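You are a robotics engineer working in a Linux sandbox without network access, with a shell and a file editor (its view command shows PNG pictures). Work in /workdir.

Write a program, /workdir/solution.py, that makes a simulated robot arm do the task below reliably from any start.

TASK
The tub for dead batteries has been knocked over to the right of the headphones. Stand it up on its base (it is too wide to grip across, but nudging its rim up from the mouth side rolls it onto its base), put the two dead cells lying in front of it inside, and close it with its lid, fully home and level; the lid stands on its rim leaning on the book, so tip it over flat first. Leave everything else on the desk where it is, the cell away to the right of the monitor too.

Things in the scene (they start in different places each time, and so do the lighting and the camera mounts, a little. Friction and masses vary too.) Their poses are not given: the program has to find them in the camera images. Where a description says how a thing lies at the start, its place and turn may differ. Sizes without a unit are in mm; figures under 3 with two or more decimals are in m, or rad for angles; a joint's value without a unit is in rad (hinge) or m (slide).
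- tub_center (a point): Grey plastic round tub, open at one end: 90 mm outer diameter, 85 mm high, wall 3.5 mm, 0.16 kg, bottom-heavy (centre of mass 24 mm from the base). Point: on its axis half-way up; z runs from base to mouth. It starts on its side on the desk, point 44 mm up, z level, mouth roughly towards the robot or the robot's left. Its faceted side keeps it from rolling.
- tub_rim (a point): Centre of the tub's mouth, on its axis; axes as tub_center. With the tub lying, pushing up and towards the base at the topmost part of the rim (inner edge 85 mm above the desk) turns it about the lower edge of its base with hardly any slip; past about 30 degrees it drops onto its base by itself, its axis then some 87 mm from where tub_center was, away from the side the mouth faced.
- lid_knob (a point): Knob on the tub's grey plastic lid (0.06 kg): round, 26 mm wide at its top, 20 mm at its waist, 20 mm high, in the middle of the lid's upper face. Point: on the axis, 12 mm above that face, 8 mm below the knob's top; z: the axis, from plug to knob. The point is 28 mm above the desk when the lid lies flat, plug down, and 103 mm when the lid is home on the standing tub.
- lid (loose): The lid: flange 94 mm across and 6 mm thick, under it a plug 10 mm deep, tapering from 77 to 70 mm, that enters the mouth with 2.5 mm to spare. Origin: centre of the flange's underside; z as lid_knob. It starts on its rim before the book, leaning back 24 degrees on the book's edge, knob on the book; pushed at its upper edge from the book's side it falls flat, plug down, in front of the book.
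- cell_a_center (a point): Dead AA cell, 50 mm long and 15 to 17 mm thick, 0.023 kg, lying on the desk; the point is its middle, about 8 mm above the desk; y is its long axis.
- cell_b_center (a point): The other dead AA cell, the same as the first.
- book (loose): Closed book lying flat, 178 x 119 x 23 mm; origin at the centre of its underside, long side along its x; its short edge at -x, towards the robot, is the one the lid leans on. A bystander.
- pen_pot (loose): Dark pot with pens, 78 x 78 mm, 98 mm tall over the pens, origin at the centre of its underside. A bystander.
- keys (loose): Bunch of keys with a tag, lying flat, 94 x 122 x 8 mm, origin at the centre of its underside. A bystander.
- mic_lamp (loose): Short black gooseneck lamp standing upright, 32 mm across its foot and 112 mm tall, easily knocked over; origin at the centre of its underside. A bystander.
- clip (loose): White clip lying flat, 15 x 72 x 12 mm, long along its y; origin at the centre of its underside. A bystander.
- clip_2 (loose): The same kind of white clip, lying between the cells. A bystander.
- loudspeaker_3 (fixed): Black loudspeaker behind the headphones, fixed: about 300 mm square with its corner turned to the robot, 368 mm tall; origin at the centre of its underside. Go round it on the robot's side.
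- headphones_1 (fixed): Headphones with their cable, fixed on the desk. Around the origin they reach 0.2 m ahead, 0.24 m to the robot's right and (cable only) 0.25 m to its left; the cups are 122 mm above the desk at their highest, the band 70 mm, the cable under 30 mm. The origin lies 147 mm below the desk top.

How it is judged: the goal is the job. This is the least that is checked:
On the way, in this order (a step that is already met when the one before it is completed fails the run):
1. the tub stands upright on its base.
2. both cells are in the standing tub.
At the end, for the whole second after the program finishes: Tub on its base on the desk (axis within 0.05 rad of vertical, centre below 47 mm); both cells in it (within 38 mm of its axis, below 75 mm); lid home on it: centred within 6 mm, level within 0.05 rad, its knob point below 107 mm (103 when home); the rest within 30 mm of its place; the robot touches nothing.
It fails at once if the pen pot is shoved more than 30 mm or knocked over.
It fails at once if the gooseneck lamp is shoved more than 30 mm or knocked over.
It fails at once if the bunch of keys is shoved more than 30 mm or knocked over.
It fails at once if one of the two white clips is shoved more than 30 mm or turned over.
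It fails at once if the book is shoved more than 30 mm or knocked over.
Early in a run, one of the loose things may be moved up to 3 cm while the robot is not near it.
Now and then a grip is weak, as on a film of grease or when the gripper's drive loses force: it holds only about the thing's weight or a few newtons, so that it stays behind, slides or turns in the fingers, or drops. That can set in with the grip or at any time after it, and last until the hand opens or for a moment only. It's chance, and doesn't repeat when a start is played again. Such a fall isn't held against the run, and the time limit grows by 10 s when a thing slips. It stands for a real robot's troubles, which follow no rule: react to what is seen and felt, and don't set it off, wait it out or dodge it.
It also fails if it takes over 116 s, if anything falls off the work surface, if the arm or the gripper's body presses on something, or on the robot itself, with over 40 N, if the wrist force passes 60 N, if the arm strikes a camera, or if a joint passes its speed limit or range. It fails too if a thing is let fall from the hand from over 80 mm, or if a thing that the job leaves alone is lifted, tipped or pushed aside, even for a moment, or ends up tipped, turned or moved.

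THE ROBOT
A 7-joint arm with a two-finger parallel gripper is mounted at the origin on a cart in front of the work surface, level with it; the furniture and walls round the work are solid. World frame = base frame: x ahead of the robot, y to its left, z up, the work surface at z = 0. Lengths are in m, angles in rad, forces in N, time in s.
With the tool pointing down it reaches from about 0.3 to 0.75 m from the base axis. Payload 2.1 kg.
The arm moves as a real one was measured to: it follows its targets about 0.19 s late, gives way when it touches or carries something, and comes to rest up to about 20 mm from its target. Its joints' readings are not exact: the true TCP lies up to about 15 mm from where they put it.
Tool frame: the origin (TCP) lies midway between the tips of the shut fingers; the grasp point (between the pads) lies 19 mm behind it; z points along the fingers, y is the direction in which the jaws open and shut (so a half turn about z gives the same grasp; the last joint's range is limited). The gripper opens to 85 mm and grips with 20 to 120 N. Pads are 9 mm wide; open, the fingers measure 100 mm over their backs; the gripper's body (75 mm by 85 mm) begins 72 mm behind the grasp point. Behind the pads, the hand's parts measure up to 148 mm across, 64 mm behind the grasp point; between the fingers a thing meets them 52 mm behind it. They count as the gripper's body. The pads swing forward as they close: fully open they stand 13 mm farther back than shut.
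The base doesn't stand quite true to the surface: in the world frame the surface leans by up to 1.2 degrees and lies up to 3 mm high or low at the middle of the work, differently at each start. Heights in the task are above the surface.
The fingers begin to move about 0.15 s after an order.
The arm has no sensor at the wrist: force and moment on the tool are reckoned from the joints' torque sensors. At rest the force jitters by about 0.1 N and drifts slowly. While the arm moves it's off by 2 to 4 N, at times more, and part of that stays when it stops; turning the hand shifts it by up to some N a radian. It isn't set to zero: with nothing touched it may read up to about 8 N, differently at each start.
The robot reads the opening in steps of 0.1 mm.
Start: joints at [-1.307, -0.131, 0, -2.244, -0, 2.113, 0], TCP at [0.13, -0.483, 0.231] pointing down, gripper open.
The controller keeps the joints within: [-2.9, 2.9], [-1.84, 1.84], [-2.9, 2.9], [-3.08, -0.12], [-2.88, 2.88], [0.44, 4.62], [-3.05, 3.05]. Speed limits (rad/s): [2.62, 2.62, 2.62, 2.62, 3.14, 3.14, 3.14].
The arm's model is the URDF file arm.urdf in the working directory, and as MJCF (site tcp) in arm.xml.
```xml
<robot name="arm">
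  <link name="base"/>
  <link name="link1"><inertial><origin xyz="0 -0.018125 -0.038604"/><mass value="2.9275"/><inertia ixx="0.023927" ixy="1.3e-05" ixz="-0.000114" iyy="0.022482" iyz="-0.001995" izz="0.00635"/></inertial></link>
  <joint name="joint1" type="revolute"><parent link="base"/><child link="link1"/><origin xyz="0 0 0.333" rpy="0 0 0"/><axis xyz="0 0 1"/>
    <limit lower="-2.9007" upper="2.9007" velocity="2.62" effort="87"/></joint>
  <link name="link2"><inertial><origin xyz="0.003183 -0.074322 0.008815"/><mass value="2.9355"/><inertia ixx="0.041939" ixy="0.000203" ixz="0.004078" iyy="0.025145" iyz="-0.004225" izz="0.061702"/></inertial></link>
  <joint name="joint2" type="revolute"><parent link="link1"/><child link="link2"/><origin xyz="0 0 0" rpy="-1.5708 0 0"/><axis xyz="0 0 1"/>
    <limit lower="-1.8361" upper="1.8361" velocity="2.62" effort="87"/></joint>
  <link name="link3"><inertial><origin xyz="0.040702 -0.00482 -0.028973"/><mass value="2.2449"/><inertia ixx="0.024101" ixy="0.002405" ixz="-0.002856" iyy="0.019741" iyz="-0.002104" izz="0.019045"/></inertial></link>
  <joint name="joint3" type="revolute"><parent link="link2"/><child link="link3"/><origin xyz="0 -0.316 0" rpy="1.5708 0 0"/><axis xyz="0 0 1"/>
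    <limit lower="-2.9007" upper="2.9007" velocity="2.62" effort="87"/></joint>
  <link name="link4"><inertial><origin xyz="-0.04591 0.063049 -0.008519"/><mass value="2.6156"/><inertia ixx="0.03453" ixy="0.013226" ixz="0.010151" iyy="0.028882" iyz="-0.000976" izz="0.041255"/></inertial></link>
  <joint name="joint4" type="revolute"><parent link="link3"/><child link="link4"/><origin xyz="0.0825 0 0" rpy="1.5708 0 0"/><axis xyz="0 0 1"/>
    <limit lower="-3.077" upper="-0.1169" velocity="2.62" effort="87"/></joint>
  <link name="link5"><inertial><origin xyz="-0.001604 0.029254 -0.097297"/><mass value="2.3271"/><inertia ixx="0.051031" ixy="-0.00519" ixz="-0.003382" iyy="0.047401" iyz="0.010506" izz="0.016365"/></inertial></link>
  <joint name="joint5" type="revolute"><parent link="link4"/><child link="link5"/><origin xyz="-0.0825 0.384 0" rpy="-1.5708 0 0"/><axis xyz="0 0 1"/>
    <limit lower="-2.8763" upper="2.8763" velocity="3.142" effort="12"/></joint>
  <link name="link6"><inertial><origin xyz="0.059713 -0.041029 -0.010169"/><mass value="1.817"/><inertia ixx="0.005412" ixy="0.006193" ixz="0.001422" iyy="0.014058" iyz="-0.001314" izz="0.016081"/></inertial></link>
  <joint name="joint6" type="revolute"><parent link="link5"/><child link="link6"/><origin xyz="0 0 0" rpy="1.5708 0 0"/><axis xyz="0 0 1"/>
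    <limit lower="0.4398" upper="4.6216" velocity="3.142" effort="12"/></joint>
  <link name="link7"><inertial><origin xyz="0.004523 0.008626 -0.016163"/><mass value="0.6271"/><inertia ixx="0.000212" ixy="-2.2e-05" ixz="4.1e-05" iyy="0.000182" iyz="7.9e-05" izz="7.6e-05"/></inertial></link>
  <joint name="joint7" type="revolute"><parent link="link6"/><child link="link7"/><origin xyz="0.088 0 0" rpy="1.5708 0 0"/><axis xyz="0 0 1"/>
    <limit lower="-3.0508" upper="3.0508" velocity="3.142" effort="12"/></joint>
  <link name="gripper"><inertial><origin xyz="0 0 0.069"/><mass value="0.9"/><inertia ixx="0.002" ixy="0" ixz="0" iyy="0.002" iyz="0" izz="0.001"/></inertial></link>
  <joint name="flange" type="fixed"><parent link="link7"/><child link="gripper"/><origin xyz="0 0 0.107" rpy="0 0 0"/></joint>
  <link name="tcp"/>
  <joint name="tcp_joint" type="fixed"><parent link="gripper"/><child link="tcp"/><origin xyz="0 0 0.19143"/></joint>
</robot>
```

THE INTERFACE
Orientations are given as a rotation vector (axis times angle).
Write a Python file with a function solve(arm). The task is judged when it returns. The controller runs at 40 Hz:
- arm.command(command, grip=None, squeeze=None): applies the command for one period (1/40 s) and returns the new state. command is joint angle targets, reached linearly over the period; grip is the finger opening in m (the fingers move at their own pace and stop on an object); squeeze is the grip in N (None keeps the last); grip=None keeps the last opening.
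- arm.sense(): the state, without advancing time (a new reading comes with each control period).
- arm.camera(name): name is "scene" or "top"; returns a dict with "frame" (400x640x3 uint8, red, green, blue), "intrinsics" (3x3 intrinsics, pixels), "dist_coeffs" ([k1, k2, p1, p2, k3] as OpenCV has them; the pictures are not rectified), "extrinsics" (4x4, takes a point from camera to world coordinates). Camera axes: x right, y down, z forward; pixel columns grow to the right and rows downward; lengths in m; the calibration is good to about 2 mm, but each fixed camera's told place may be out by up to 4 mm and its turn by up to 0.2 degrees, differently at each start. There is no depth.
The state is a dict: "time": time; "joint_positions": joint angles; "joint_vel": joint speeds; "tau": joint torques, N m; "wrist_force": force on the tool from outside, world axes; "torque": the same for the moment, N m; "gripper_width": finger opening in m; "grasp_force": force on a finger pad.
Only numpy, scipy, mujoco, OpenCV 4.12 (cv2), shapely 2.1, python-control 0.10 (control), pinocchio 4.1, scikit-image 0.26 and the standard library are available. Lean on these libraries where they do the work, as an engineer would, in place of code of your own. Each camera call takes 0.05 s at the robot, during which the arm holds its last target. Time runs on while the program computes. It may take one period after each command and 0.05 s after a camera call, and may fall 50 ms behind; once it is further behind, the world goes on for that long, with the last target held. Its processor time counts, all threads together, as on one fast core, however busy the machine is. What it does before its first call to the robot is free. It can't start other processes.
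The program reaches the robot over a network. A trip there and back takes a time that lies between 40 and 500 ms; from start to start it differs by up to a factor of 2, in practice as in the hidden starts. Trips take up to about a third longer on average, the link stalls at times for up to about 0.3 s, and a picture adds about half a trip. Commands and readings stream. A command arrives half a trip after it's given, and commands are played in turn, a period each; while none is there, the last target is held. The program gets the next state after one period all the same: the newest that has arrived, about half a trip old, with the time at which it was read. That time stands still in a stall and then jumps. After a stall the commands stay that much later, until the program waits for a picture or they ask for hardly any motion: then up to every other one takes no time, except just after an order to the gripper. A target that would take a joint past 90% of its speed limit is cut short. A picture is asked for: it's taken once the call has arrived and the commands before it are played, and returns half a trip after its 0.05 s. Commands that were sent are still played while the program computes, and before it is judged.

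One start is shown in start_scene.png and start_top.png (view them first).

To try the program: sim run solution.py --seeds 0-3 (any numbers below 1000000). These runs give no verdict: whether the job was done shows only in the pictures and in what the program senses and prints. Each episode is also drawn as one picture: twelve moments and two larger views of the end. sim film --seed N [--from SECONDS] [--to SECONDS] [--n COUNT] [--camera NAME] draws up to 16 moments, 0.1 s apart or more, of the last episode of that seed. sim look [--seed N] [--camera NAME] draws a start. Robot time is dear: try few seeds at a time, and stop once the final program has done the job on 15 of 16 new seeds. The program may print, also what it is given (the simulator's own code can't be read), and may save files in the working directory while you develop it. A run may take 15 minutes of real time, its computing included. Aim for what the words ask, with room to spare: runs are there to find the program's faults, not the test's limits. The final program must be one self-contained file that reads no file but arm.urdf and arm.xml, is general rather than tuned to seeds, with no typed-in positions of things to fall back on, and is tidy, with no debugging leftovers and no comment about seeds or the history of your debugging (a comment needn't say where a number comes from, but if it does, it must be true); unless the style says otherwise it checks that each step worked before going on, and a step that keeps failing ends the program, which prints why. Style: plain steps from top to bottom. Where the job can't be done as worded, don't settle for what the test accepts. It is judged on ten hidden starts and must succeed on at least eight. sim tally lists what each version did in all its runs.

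View /workdir/start_scene.png

View /workdir/start_top.png

```bash
cd /workdir; ls -la; cat arm.xml; sim --help; nproc
```

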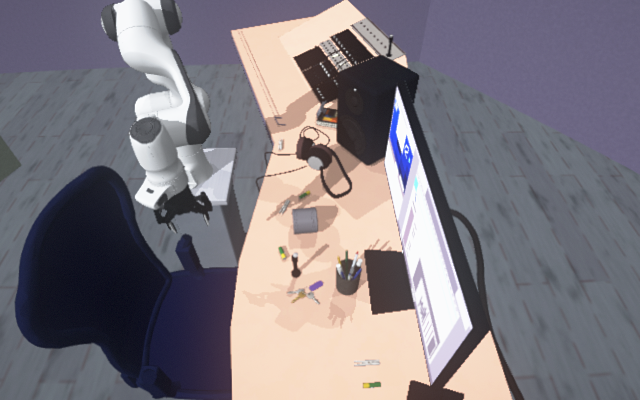

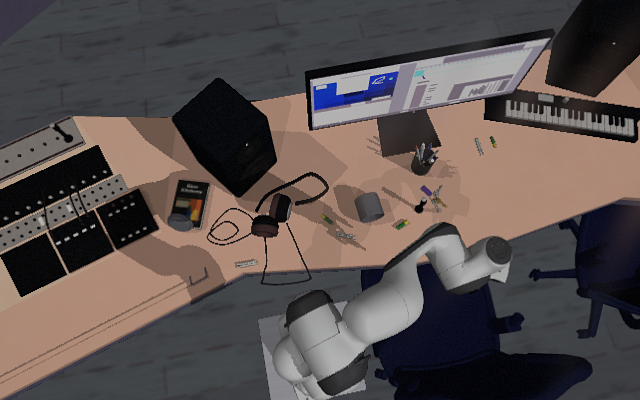

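```text
total 696
drwxr-xr-x  3 agent agent   4096 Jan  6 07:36 .
drwxr-xr-x 23 root  root    4096 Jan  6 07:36 ..
-rw-r--r--  1 agent agent   3549 Jan  1  1970 arm.urdf
-rw-r--r--  1 agent agent   2522 Jan  1  1970 arm.xml
drwxr-xr-x  2 agent agent   4096 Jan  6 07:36 pics
-rw-r--r--  1 agent agent 323902 Jan  1  1970 start_scene.png
-rw-r--r--  1 agent agent 364011 Jan  1  1970 start_top.png
<mujoco model="arm">
  <compiler angle="radian" eulerseq="XYZ"/>
  <worldbody>
    <body name="link1" pos="0 0 0.333" euler="0 0 0">
      <joint name="joint1" axis="0 0 1" range="-2.9007 2.9007" armature="0.187"/>
      <inertial pos="0 -0.018125 -0.038604" mass="2.9275" fullinertia="0.023927 0.022482 0.00635 1.3e-05 -0.000114 -0.001995"/>
      <body name="link2" pos="0 0 0" euler="-1.5708 0 0">
        <joint name="joint2" axis="0 0 1" range="-1.8361 1.8361" armature="0.0886"/>
        <inertial pos="0.003183 -0.074322 0.008815" mass="2.9355" fullinertia="0.041939 0.025145 0.061702 0.000203 0.004078 -0.004225"/>
        <body name="link3" pos="0 -0.316 0" euler="1.5708 0 0">
          <joint name="joint3" axis="0 0 1" range="-2.9007 2.9007" armature="0.0942"/>
          <inertial pos="0.040702 -0.00482 -0.028973" mass="2.2449" fullinertia="0.024101 0.019741 0.019045 0.002405 -0.002856 -0.002104"/>
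          <body name="link4" pos="0.0825 0 0" euler="1.5708 0 0">
            <joint name="joint4" axis="0 0 1" range="-3.077 -0.1169" armature="0.119"/>
            <inertial pos="-0.04591 0.063049 -0.008519" mass="2.6156" fullinertia="0.03453 0.028882 0.041255 0.013226 0.010151 -0.000976"/>
            <body name="link5" pos="-0.0825 0.384 0" euler="-1.5708 0 0">
              <joint name="joint5" axis="0 0 1" range="-2.8763 2.8763" armature="0.0706"/>
              <inertial pos="-0.001604 0.029254 -0.097297" mass="2.3271" fullinertia="0.051031 0.047401 0.016365 -0.00519 -0.003382 0.010506"/>
              <body name="link6" pos="0 0 0" euler="1.5708 0 0">
                <joint name="joint6" axis="0 0 1" range="0.4398 4.6216" armature="0.0382"/>
                <inertial pos="0.059713 -0.041029 -0.010169" mass="1.817" fullinertia="0.005412 0.014058 0.016081 0.006193 0.001422 -0.001314"/>
                <body name="link7" pos="0.088 0 0" euler="1.5708 0 0">
                  <joint name="joint7" axis="0 0 1" range="-3.0508 3.0508" armature="0.0348"/>
                  <inertial pos="0.004523 0.008626 -0.016163" mass="0.6271" fullinertia="0.000212 0.000182 7.6e-05 -2.2e-05 4.1e-05 7.9e-05"/>
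                  <body name="gripper" pos="0 0 0.107" euler="0 0 0">
                    <inertial pos="0 0 0.069" mass="0.9" diaginertia="0.002 0.002 0.001"/>
                    <site name="tcp" pos="0 0 0.19143"/>
                  </body>
                </body>
              </body>
            </body>
          </body>
        </body>
      </body>
    </body>
  </worldbody>
</mujoco>usage: sim [-h] {run,look,film,tally} ...

positional arguments:
  {run,look,film,tally}

options:
  -h, --help            show this help message and exit
4
```

```bash
cd /workdir; for c in run look film tally; do sim $c --help; done; python -c "
import cv2
for n,(x0,y0,x1,y1) in dict(scene=(230,90,420,330),top=(150,140,470,300)).items():
    i=cv2.imread(f'start_{n}.png');print(i.shape)
    cv2.imwrite(f'/tmp/{n}.png',cv2.resize(i[y0:y1,x0:x1],None,fx=5,fy=5,interpolation=cv2.INTER_CUBIC))
"; sim look --seed 1; ls pics
```

View /tmp/scene.png

View /tmp/top.png

```text
usage: sim run [-h] [--seeds SEEDS] [--film] program

positional arguments:
  program

options:
  -h, --help     show this help message and exit
  --seeds SEEDS
  --film
usage: sim look [-h] [--seed SEED] [--camera CAMERA]

options:
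  -h, --help       show this help message and exit
  --seed SEED
  --camera CAMERA
usage: sim film [-h] [--seed SEED] [--from START] [--to STOP] [--n N]
                [--camera CAMERA]

options:
  -h, --help       show this help message and exit
  --seed SEED
  --from START
  --to STOP
  --n N
  --camera CAMERA
usage: sim tally [-h] [program]

positional arguments:
  program

options:
  -h, --help  show this help message and exit
(400, 640, 3)
(400, 640, 3)
picture: /workdir/pics/look_1.png
look_1.png
```

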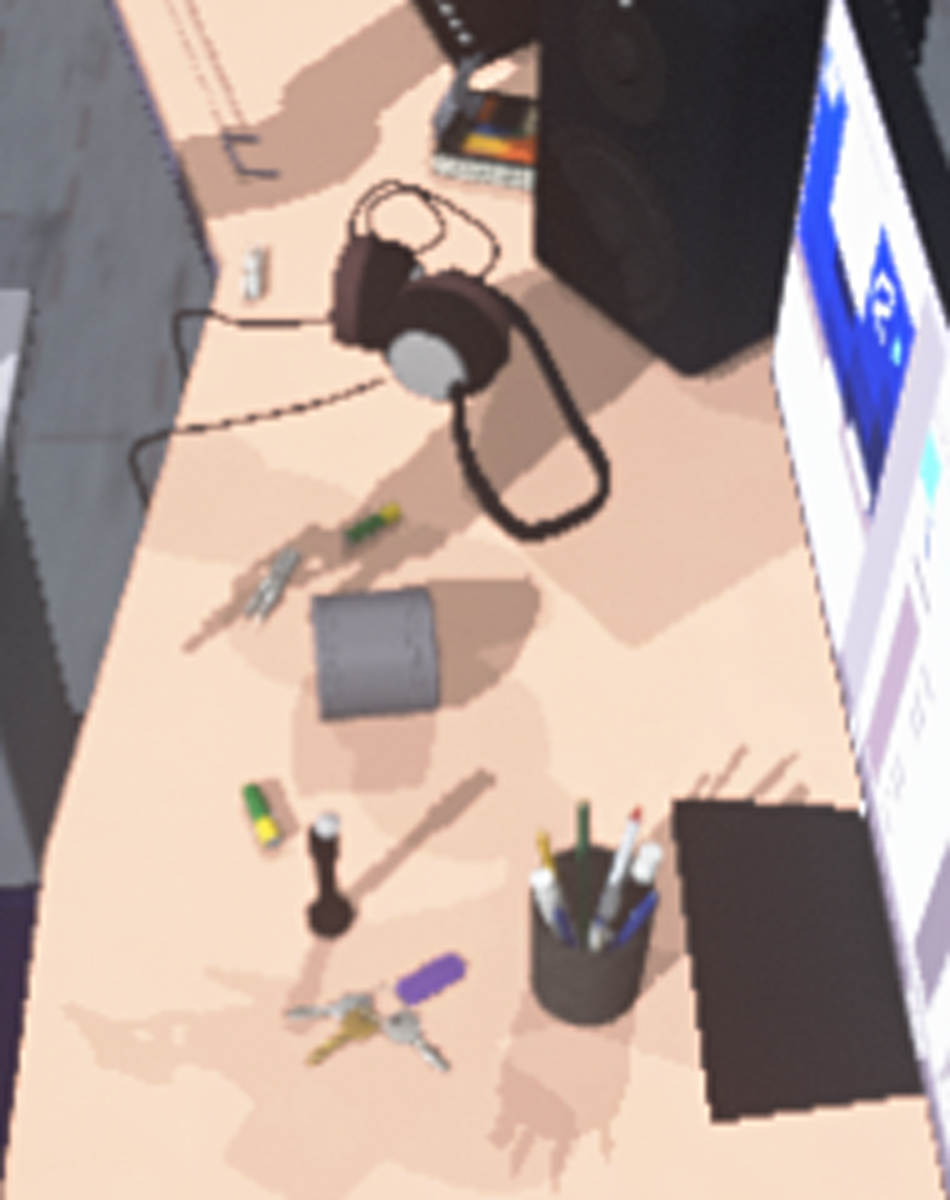

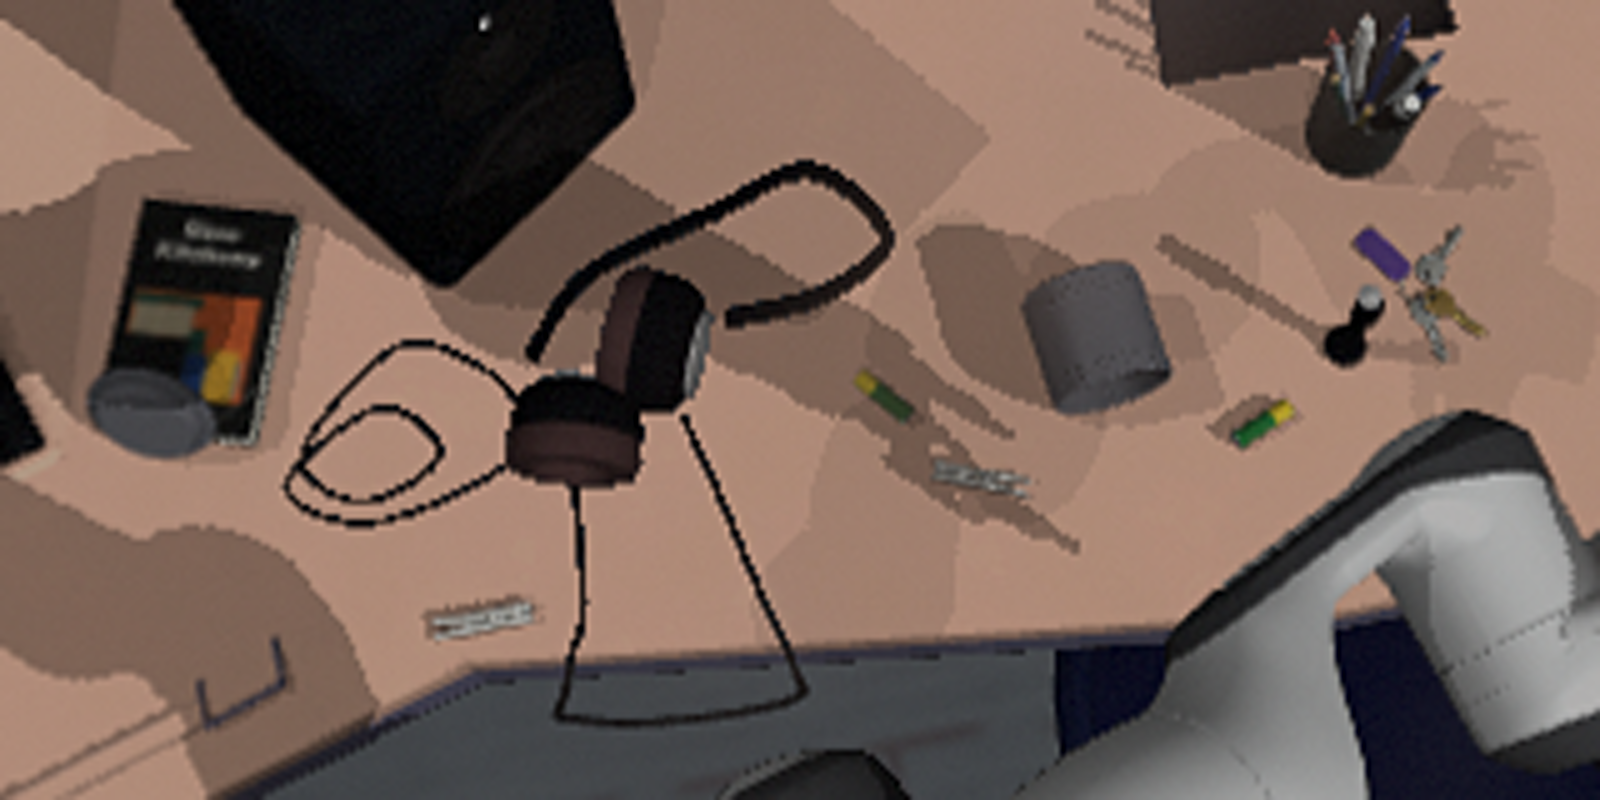

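```bash
cd /workdir; mkdir -p dev data; cat > dev/cap.py <<'E'
import pickle, time, os, numpy as np
def solve(arm):
    s=arm.sense(); print(s)
    d={}
    for n in ("scene","top"):
        d[n]=arm.camera(n); print(n, arm.sense()['time'], {k:np.round(v,4).tolist() for k,v in d[n].items() if k!='frame'})
    d['top2']=arm.camera('top')
    d['s']=s
    i=len([f for f in os.listdir('/workdir/data') if f.startswith('cap')])
    pickle.dump(d,open(f'/workdir/data/cap_{time.time():.3f}.pkl','wb'))
E
time sim run dev/cap.py --seeds 0-7; ls data pics
```

View /workdir/pics/look_1.png

```text
seed 0: ran (2.23 s)
  peaks (forces smoothed over 0.04 s; joint_speed as a share of its limit): {'wrist_N': 0.06, 'joint_speed': 0.0}
  printed:
    {'time': 0.0, 'joint_positions': array([-1.30701208e+00, -1.27106595e-01,  2.33233021e-05, -2.24411796e+00,
           -6.84591416e-08,  2.11238531e+00,  2.29402285e-05]), 'joint_vel': array([-0.00144556, -0.00088888, -0.00156   , -0.00107717,  0.00011444,
            0.00225508,  0.00020987]), 'tau': array([ -1.41429922, -28.73662437,  -1.52285099,  26.19314762,
             0.4609949 ,   3.40280138,   0.20250556]), 'wrist_force': array([ 1.87133309,  2.30041596, -3.77050551]), 'torque': array([ 0.38233869, -0.12105613,  0.11492782]), 'grasp_force': 0.0, 'gripper_width': 0.08544}
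    scene 0.2333 {'intrinsics': [[380.8758, 0.0, 321.8066], [0.0, 380.8758, 197.1483], [0.0, 0.0, 1.0]], 'dist_coeffs': [-0.062, 0.0, 0.0, 0.0, 0.0], 'extrinsics': [[0.9983, -0.0544, 0.0205, 0.4803], [-0.0539, -0.7329, 0.6783, -1.1705], [-0.0219, -0.6782, -0.7345, 1.0836], [0.0, 0.0, 0.0, 1.0]]}
    top 0.5417 {'intrinsics': [[467.3662, 0.0, 322.5277], [0.0, 467.3662, 199.3033], [0.0, 0.0, 1.0]], 'dist_coeffs': [-0.017, 0.0, 0.0, 0.0, 0.0], 'extrinsics': [[-0.2197, -0.9235, 0.3143, -0.0114], [-0.9755, 0.2109, -0.0624, -0.0251], [-0.0086, -0.3204, -0.9473, 1.6436], [0.0, 0.0, 0.0, 1.0]]}
seed 1: ran (2.41 s)
  peaks (forces smoothed over 0.04 s; joint_speed as a share of its limit): {'wrist_N': 0.04, 'joint_speed': 0.0}
  printed:
    {'time': 0.0, 'joint_positions': array([-1.30699738e+00, -1.27112237e-01,  2.81731043e-06, -2.24413665e+00,
            4.01884750e-06,  2.11241958e+00, -6.22235665e-06]), 'joint_vel': array([-0.00113955, -0.00053413,  0.00123514,  0.00062777,  0.00077103,
            0.00075914,  0.00061575]), 'tau': array([  0.8254864 , -27.59542931,   0.78439598,  23.43525923,
             0.7669862 ,   2.3048696 ,   0.08555652]), 'wrist_force': array([-0.01556142, -3.11728803, -0.9972126 ]), 'torque': array([ 0.00229121, -0.00601062,  0.00354417]), 'grasp_force': 0.0, 'gripper_width': 0.08544}
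    scene 0.2667 {'intrinsics': [[380.8758, 0.0, 321.8066], [0.0, 380.8758, 197.1483], [0.0, 0.0, 1.0]], 'dist_coeffs': [-0.062, 0.0, 0.0, 0.0, 0.0], 'extrinsics': [[0.9983, -0.0533, 0.0245, 0.5134], [-0.056, -0.7424, 0.6676, -1.1393], [-0.0174, -0.6678, -0.7441, 1.0981], [0.0, 0.0, 0.0, 1.0]]}
    top 0.6083 {'intrinsics': [[467.3662, 0.0, 322.5277], [0.0, 467.3662, 199.3033], [0.0, 0.0, 1.0]], 'dist_coeffs': [-0.017, 0.0, 0.0, 0.0, 0.0], 'extrinsics': [[-0.2743, -0.9195, 0.2814, 0.0175], [-0.9616, 0.2629, -0.0782, -0.0165], [-0.0021, -0.2921, -0.9564, 1.6448], [0.0, 0.0, 0.0, 1.0]]}
seed 2: ran (2.3 s)
  peaks (forces smoothed over 0.04 s; joint_speed as a share of its limit): {'wrist_N': 0.06, 'joint_speed': 0.0}
  printed:
    {'time': 0.0, 'joint_positions': array([-1.30697767e+00, -1.27088220e-01,  2.62499192e-05, -2.24411810e+00,
           -1.19353482e-05,  2.11243703e+00,  3.49843324e-06]), 'joint_vel': array([ 0.00087762,  0.00029171,  0.00098397, -0.00203905,  0.0005464 ,
            0.00022128,  0.00093941]), 'tau': array([ -0.11558083, -28.38048154,  -0.24236981,  25.22552569,
             0.49183554,   2.80815503,   0.08515506]), 'wrist_force': array([-0.151504  , -0.42799581, -3.48170947]), 'torque': array([ 0.06414279, -0.26876402,  0.02896841]), 'grasp_force': 0.0, 'gripper_width': 0.08544}
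    scene 0.2333 {'intrinsics': [[380.8758, 0.0, 321.8066], [0.0, 380.8758, 197.1483], [0.0, 0.0, 1.0]], 'dist_coeffs': [-0.062, 0.0, 0.0, 0.0, 0.0], 'extrinsics': [[0.9992, -0.0238, 0.0327, 0.472], [-0.0396, -0.7373, 0.6744, -1.1755], [0.0081, -0.6752, -0.7376, 1.0878], [0.0, 0.0, 0.0, 1.0]]}
    top 0.5583 {'intrinsics': [[467.3662, 0.0, 322.5277], [0.0, 467.3662, 199.3033], [0.0, 0.0, 1.0]], 'dist_coeffs': [-0.017, 0.0, 0.0, 0.0, 0.0], 'extrinsics': [[-0.247, -0.9171, 0.3128, -0.031], [-0.9687, 0.242, -0.0553, -0.0479], [-0.0249, -0.3166, -0.9482, 1.662], [0.0, 0.0, 0.0, 1.0]]}
seed 3: ran (2.47 s)
  peaks (forces smoothed over 0.04 s; joint_speed as a share of its limit): {'wrist_N': 0.05, 'joint_speed': 0.0}
  printed:
    {'time': 0.0, 'joint_positions': array([-1.30697595e+00, -1.27125953e-01,  4.66932640e-05, -2.24413253e+00,
            2.37117550e-05,  2.11241395e+00,  8.40293746e-06]), 'joint_vel': array([-3.74790469e-05,  5.89666224e-04, -5.78986496e-04, -9.05976216e-04,
            2.21338756e-04, -9.95950829e-04,  6.76582586e-05]), 'tau': array([ -1.33762992, -26.20062885,  -1.55754577,  23.00884308,
             0.5775126 ,   2.41533633,   0.14993333]), 'wrist_force': array([1.36680336, 0.60811469, 1.32615941]), 'torque': array([-0.01615511, -0.09531802,  0.05441338]), 'grasp_force': 0.0, 'gripper_width': 0.08544}
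    scene 0.2833 {'intrinsics': [[380.8758, 0.0, 321.8066], [0.0, 380.8758, 197.1483], [0.0, 0.0, 1.0]], 'dist_coeffs': [-0.062, 0.0, 0.0, 0.0, 0.0], 'extrinsics': [[0.9992, 0.0114, 0.0396, 0.4629], [-0.0183, -0.7374, 0.6752, -1.1554], [0.0369, -0.6753, -0.7366, 1.0976], [0.0, 0.0, 0.0, 1.0]]}
    top 0.6583 {'intrinsics': [[467.3662, 0.0, 322.5277], [0.0, 467.3662, 199.3033], [0.0, 0.0, 1.0]], 'dist_coeffs': [-0.017, 0.0, 0.0, 0.0, 0.0], 'extrinsics': [[-0.2254, -0.9199, 0.3208, -0.0425], [-0.9742, 0.2166, -0.0632, -0.0349], [-0.0114, -0.3268, -0.945, 1.6456], [0.0, 0.0, 0.0, 1.0]]}
seed 4: ran (2.58 s)
  peaks (forces smoothed over 0.04 s; joint_speed as a share of its limit): {'wrist_N': 0.04, 'joint_speed': 0.0}
  printed:
    {'time': 0.0, 'joint_positions': array([-1.30699392e+00, -1.27123473e-01,  8.08061455e-06, -2.24411779e+00,
            7.38044427e-06,  2.11240791e+00, -2.35052423e-05]), 'joint_vel': array([-0.00040457, -0.00083444, -0.00069278,  0.00010737,  0.00068718,
           -0.00084962,  0.00017494]), 'tau': array([  2.22010092, -27.41008776,   2.0699119 ,  24.08680635,
             1.51041816,   2.65090324,   0.23599761]), 'wrist_force': array([-4.0975467 , -0.90090192, -0.91859395]), 'torque': array([-0.16622507,  0.58330675,  0.19928981]), 'grasp_force': 0.0, 'gripper_width': 0.08544}
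    scene 0.2833 {'intrinsics': [[380.8758, 0.0, 321.8066], [0.0, 380.8758, 197.1483], [0.0, 0.0, 1.0]], 'dist_coeffs': [-0.062, 0.0, 0.0, 0.0, 0.0], 'extrinsics': [[0.9991, -0.037, 0.0191, 0.5046], [-0.0406, -0.7592, 0.6496, -1.1337], [-0.0095, -0.6498, -0.76, 1.1234], [0.0, 0.0, 0.0, 1.0]]}
    top 0.725 {'intrinsics': [[467.3662, 0.0, 322.5277], [0.0, 467.3662, 199.3033], [0.0, 0.0, 1.0]], 'dist_coeffs': [-0.017, 0.0, 0.0, 0.0, 0.0], 'extrinsics': [[-0.266, -0.9149, 0.3037, 0.0113], [-0.964, 0.2531, -0.082, -0.014], [-0.0019, -0.3146, -0.9492, 1.6425], [0.0, 0.0, 0.0, 1.0]]}
seed 5: ran (2.49 s)
  peaks (forces smoothed over 0.04 s; joint_speed as a share of its limit): {'wrist_N': 0.07, 'joint_speed': 0.0}
  printed:
    {'time': 0.0, 'joint_positions': array([-1.30699068e+00, -1.27091413e-01,  7.53190086e-06, -2.24413760e+00,
            1.00658288e-05,  2.11239925e+00, -2.79711948e-05]), 'joint_vel': array([-0.00093027, -0.00056868,  0.00042468,  0.00032663,  0.00058234,
           -0.00192553, -0.00101445]), 'tau': array([  0.55598613, -26.27441814,   0.37059487,  22.64977259,
             0.81445336,   1.5419769 ,  -0.2458639 ]), 'wrist_force': array([-0.01283215, -2.50954589, -0.68567281]), 'torque': array([-0.86869338,  0.09877136, -0.33788678]), 'grasp_force': 0.0, 'gripper_width': 0.08544}
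    scene 0.2583 {'intrinsics': [[380.8758, 0.0, 321.8066], [0.0, 380.8758, 197.1483], [0.0, 0.0, 1.0]], 'dist_coeffs': [-0.062, 0.0, 0.0, 0.0, 0.0], 'extrinsics': [[0.9973, -0.0612, 0.0414, 0.4862], [-0.0729, -0.7247, 0.6852, -1.1506], [-0.0119, -0.6864, -0.7272, 1.0764], [0.0, 0.0, 0.0, 1.0]]}
    top 0.6833 {'intrinsics': [[467.3662, 0.0, 322.5277], [0.0, 467.3662, 199.3033], [0.0, 0.0, 1.0]], 'dist_coeffs': [-0.017, 0.0, 0.0, 0.0, 0.0], 'extrinsics': [[-0.241, -0.9169, 0.3181, -0.0335], [-0.9703, 0.235, -0.0579, -0.0479], [-0.0216, -0.3226, -0.9463, 1.6646], [0.0, 0.0, 0.0, 1.0]]}
seed 6: ran (2.46 s)
  peaks (forces smoothed over 0.04 s; joint_speed as a share of its limit): {'wrist_N': 0.07, 'joint_speed': 0.0}
  printed:
    {'time': 0.0, 'joint_positions': array([-1.30701349e+00, -1.27119266e-01,  3.62940725e-06, -2.24412866e+00,
           -1.67562987e-05,  2.11243072e+00, -2.63168399e-06]), 'joint_vel': array([ 7.57158386e-05, -1.01150064e-03, -3.67749904e-04,  6.27053608e-05,
            3.87655912e-04, -4.79344772e-04,  4.35365949e-04]), 'tau': array([  0.73108843, -26.84750857,   0.62306804,  24.9571544 ,
             0.39884132,   3.47038767,  -0.44924242]), 'wrist_force': array([-0.66557243,  3.47269187,  0.27940319]), 'torque': array([ 0.54499535,  0.14616542, -0.51134885]), 'grasp_force': 0.0, 'gripper_width': 0.08544}
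    scene 0.275 {'intrinsics': [[380.8758, 0.0, 321.8066], [0.0, 380.8758, 197.1483], [0.0, 0.0, 1.0]], 'dist_coeffs': [-0.062, 0.0, 0.0, 0.0, 0.0], 'extrinsics': [[0.998, -0.0605, 0.0168, 0.5131], [-0.0564, -0.7452, 0.6645, -1.1361], [-0.0277, -0.6641, -0.7471, 1.1171], [0.0, 0.0, 0.0, 1.0]]}
    top 0.65 {'intrinsics': [[467.3662, 0.0, 322.5277], [0.0, 467.3662, 199.3033], [0.0, 0.0, 1.0]], 'dist_coeffs': [-0.017, 0.0, 0.0, 0.0, 0.0], 'extrinsics': [[-0.1854, -0.9381, 0.2926, -0.0017], [-0.9826, 0.1748, -0.0622, -0.0443], [0.0072, -0.2991, -0.9542, 1.6732], [0.0, 0.0, 0.0, 1.0]]}
seed 7: ran (2.37 s)
  peaks (forces smoothed over 0.04 s; joint_speed as a share of its limit): {'wrist_N': 0.06, 'joint_speed': 0.0}
  printed:
    {'time': 0.0, 'joint_positions': array([-1.30700277e+00, -1.27086039e-01,  3.34012630e-05, -2.24414781e+00,
            7.31260940e-06,  2.11240372e+00, -3.34259968e-06]), 'joint_vel': array([-2.19657285e-05,  4.73240800e-04,  1.22079271e-03, -4.86727300e-04,
            6.25297227e-04,  2.30093354e-04, -6.78507337e-04]), 'tau': array([-2.97878290e-01, -2.64888256e+01, -5.59570069e-01,  2.28357787e+01,
            5.99077223e-01,  1.95598767e+00, -2.08614999e-02]), 'wrist_force': array([ 0.81096267, -2.36179426,  0.10733566]), 'torque': array([-0.27615752, -0.0963665 , -0.10199477]), 'grasp_force': 0.0, 'gripper_width': 0.08544}
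    scene 0.2583 {'intrinsics': [[380.8758, 0.0, 321.8066], [0.0, 380.8758, 197.1483], [0.0, 0.0, 1.0]], 'dist_coeffs': [-0.062, 0.0, 0.0, 0.0, 0.0], 'extrinsics': [[0.9966, -0.061, 0.0551, 0.4564], [-0.0821, -0.7237, 0.6853, -1.1709], [-0.0019, -0.6875, -0.7262, 1.0747], [0.0, 0.0, 0.0, 1.0]]}
    top 0.6083 {'intrinsics': [[467.3662, 0.0, 322.5277], [0.0, 467.3662, 199.3033], [0.0, 0.0, 1.0]], 'dist_coeffs': [-0.017, 0.0, 0.0, 0.0, 0.0], 'extrinsics': [[-0.3121, -0.8971, 0.3127, -0.0231], [-0.9497, 0.3037, -0.0766, -0.0348], [-0.0262, -0.3209, -0.9468, 1.6309], [0.0, 0.0, 0.0, 1.0]]}
8 run
data:
cap_1799221000.178.pkl
cap_1799221001.302.pkl
cap_1799221001.316.pkl
cap_1799221001.386.pkl
cap_1799221007.187.pkl
cap_1799221008.246.pkl
cap_1799221008.321.pkl
cap_1799221008.659.pkl

pics:
look_1.png

real	0m13.686s
user	0m0.021s
sys	0m0.007s
```

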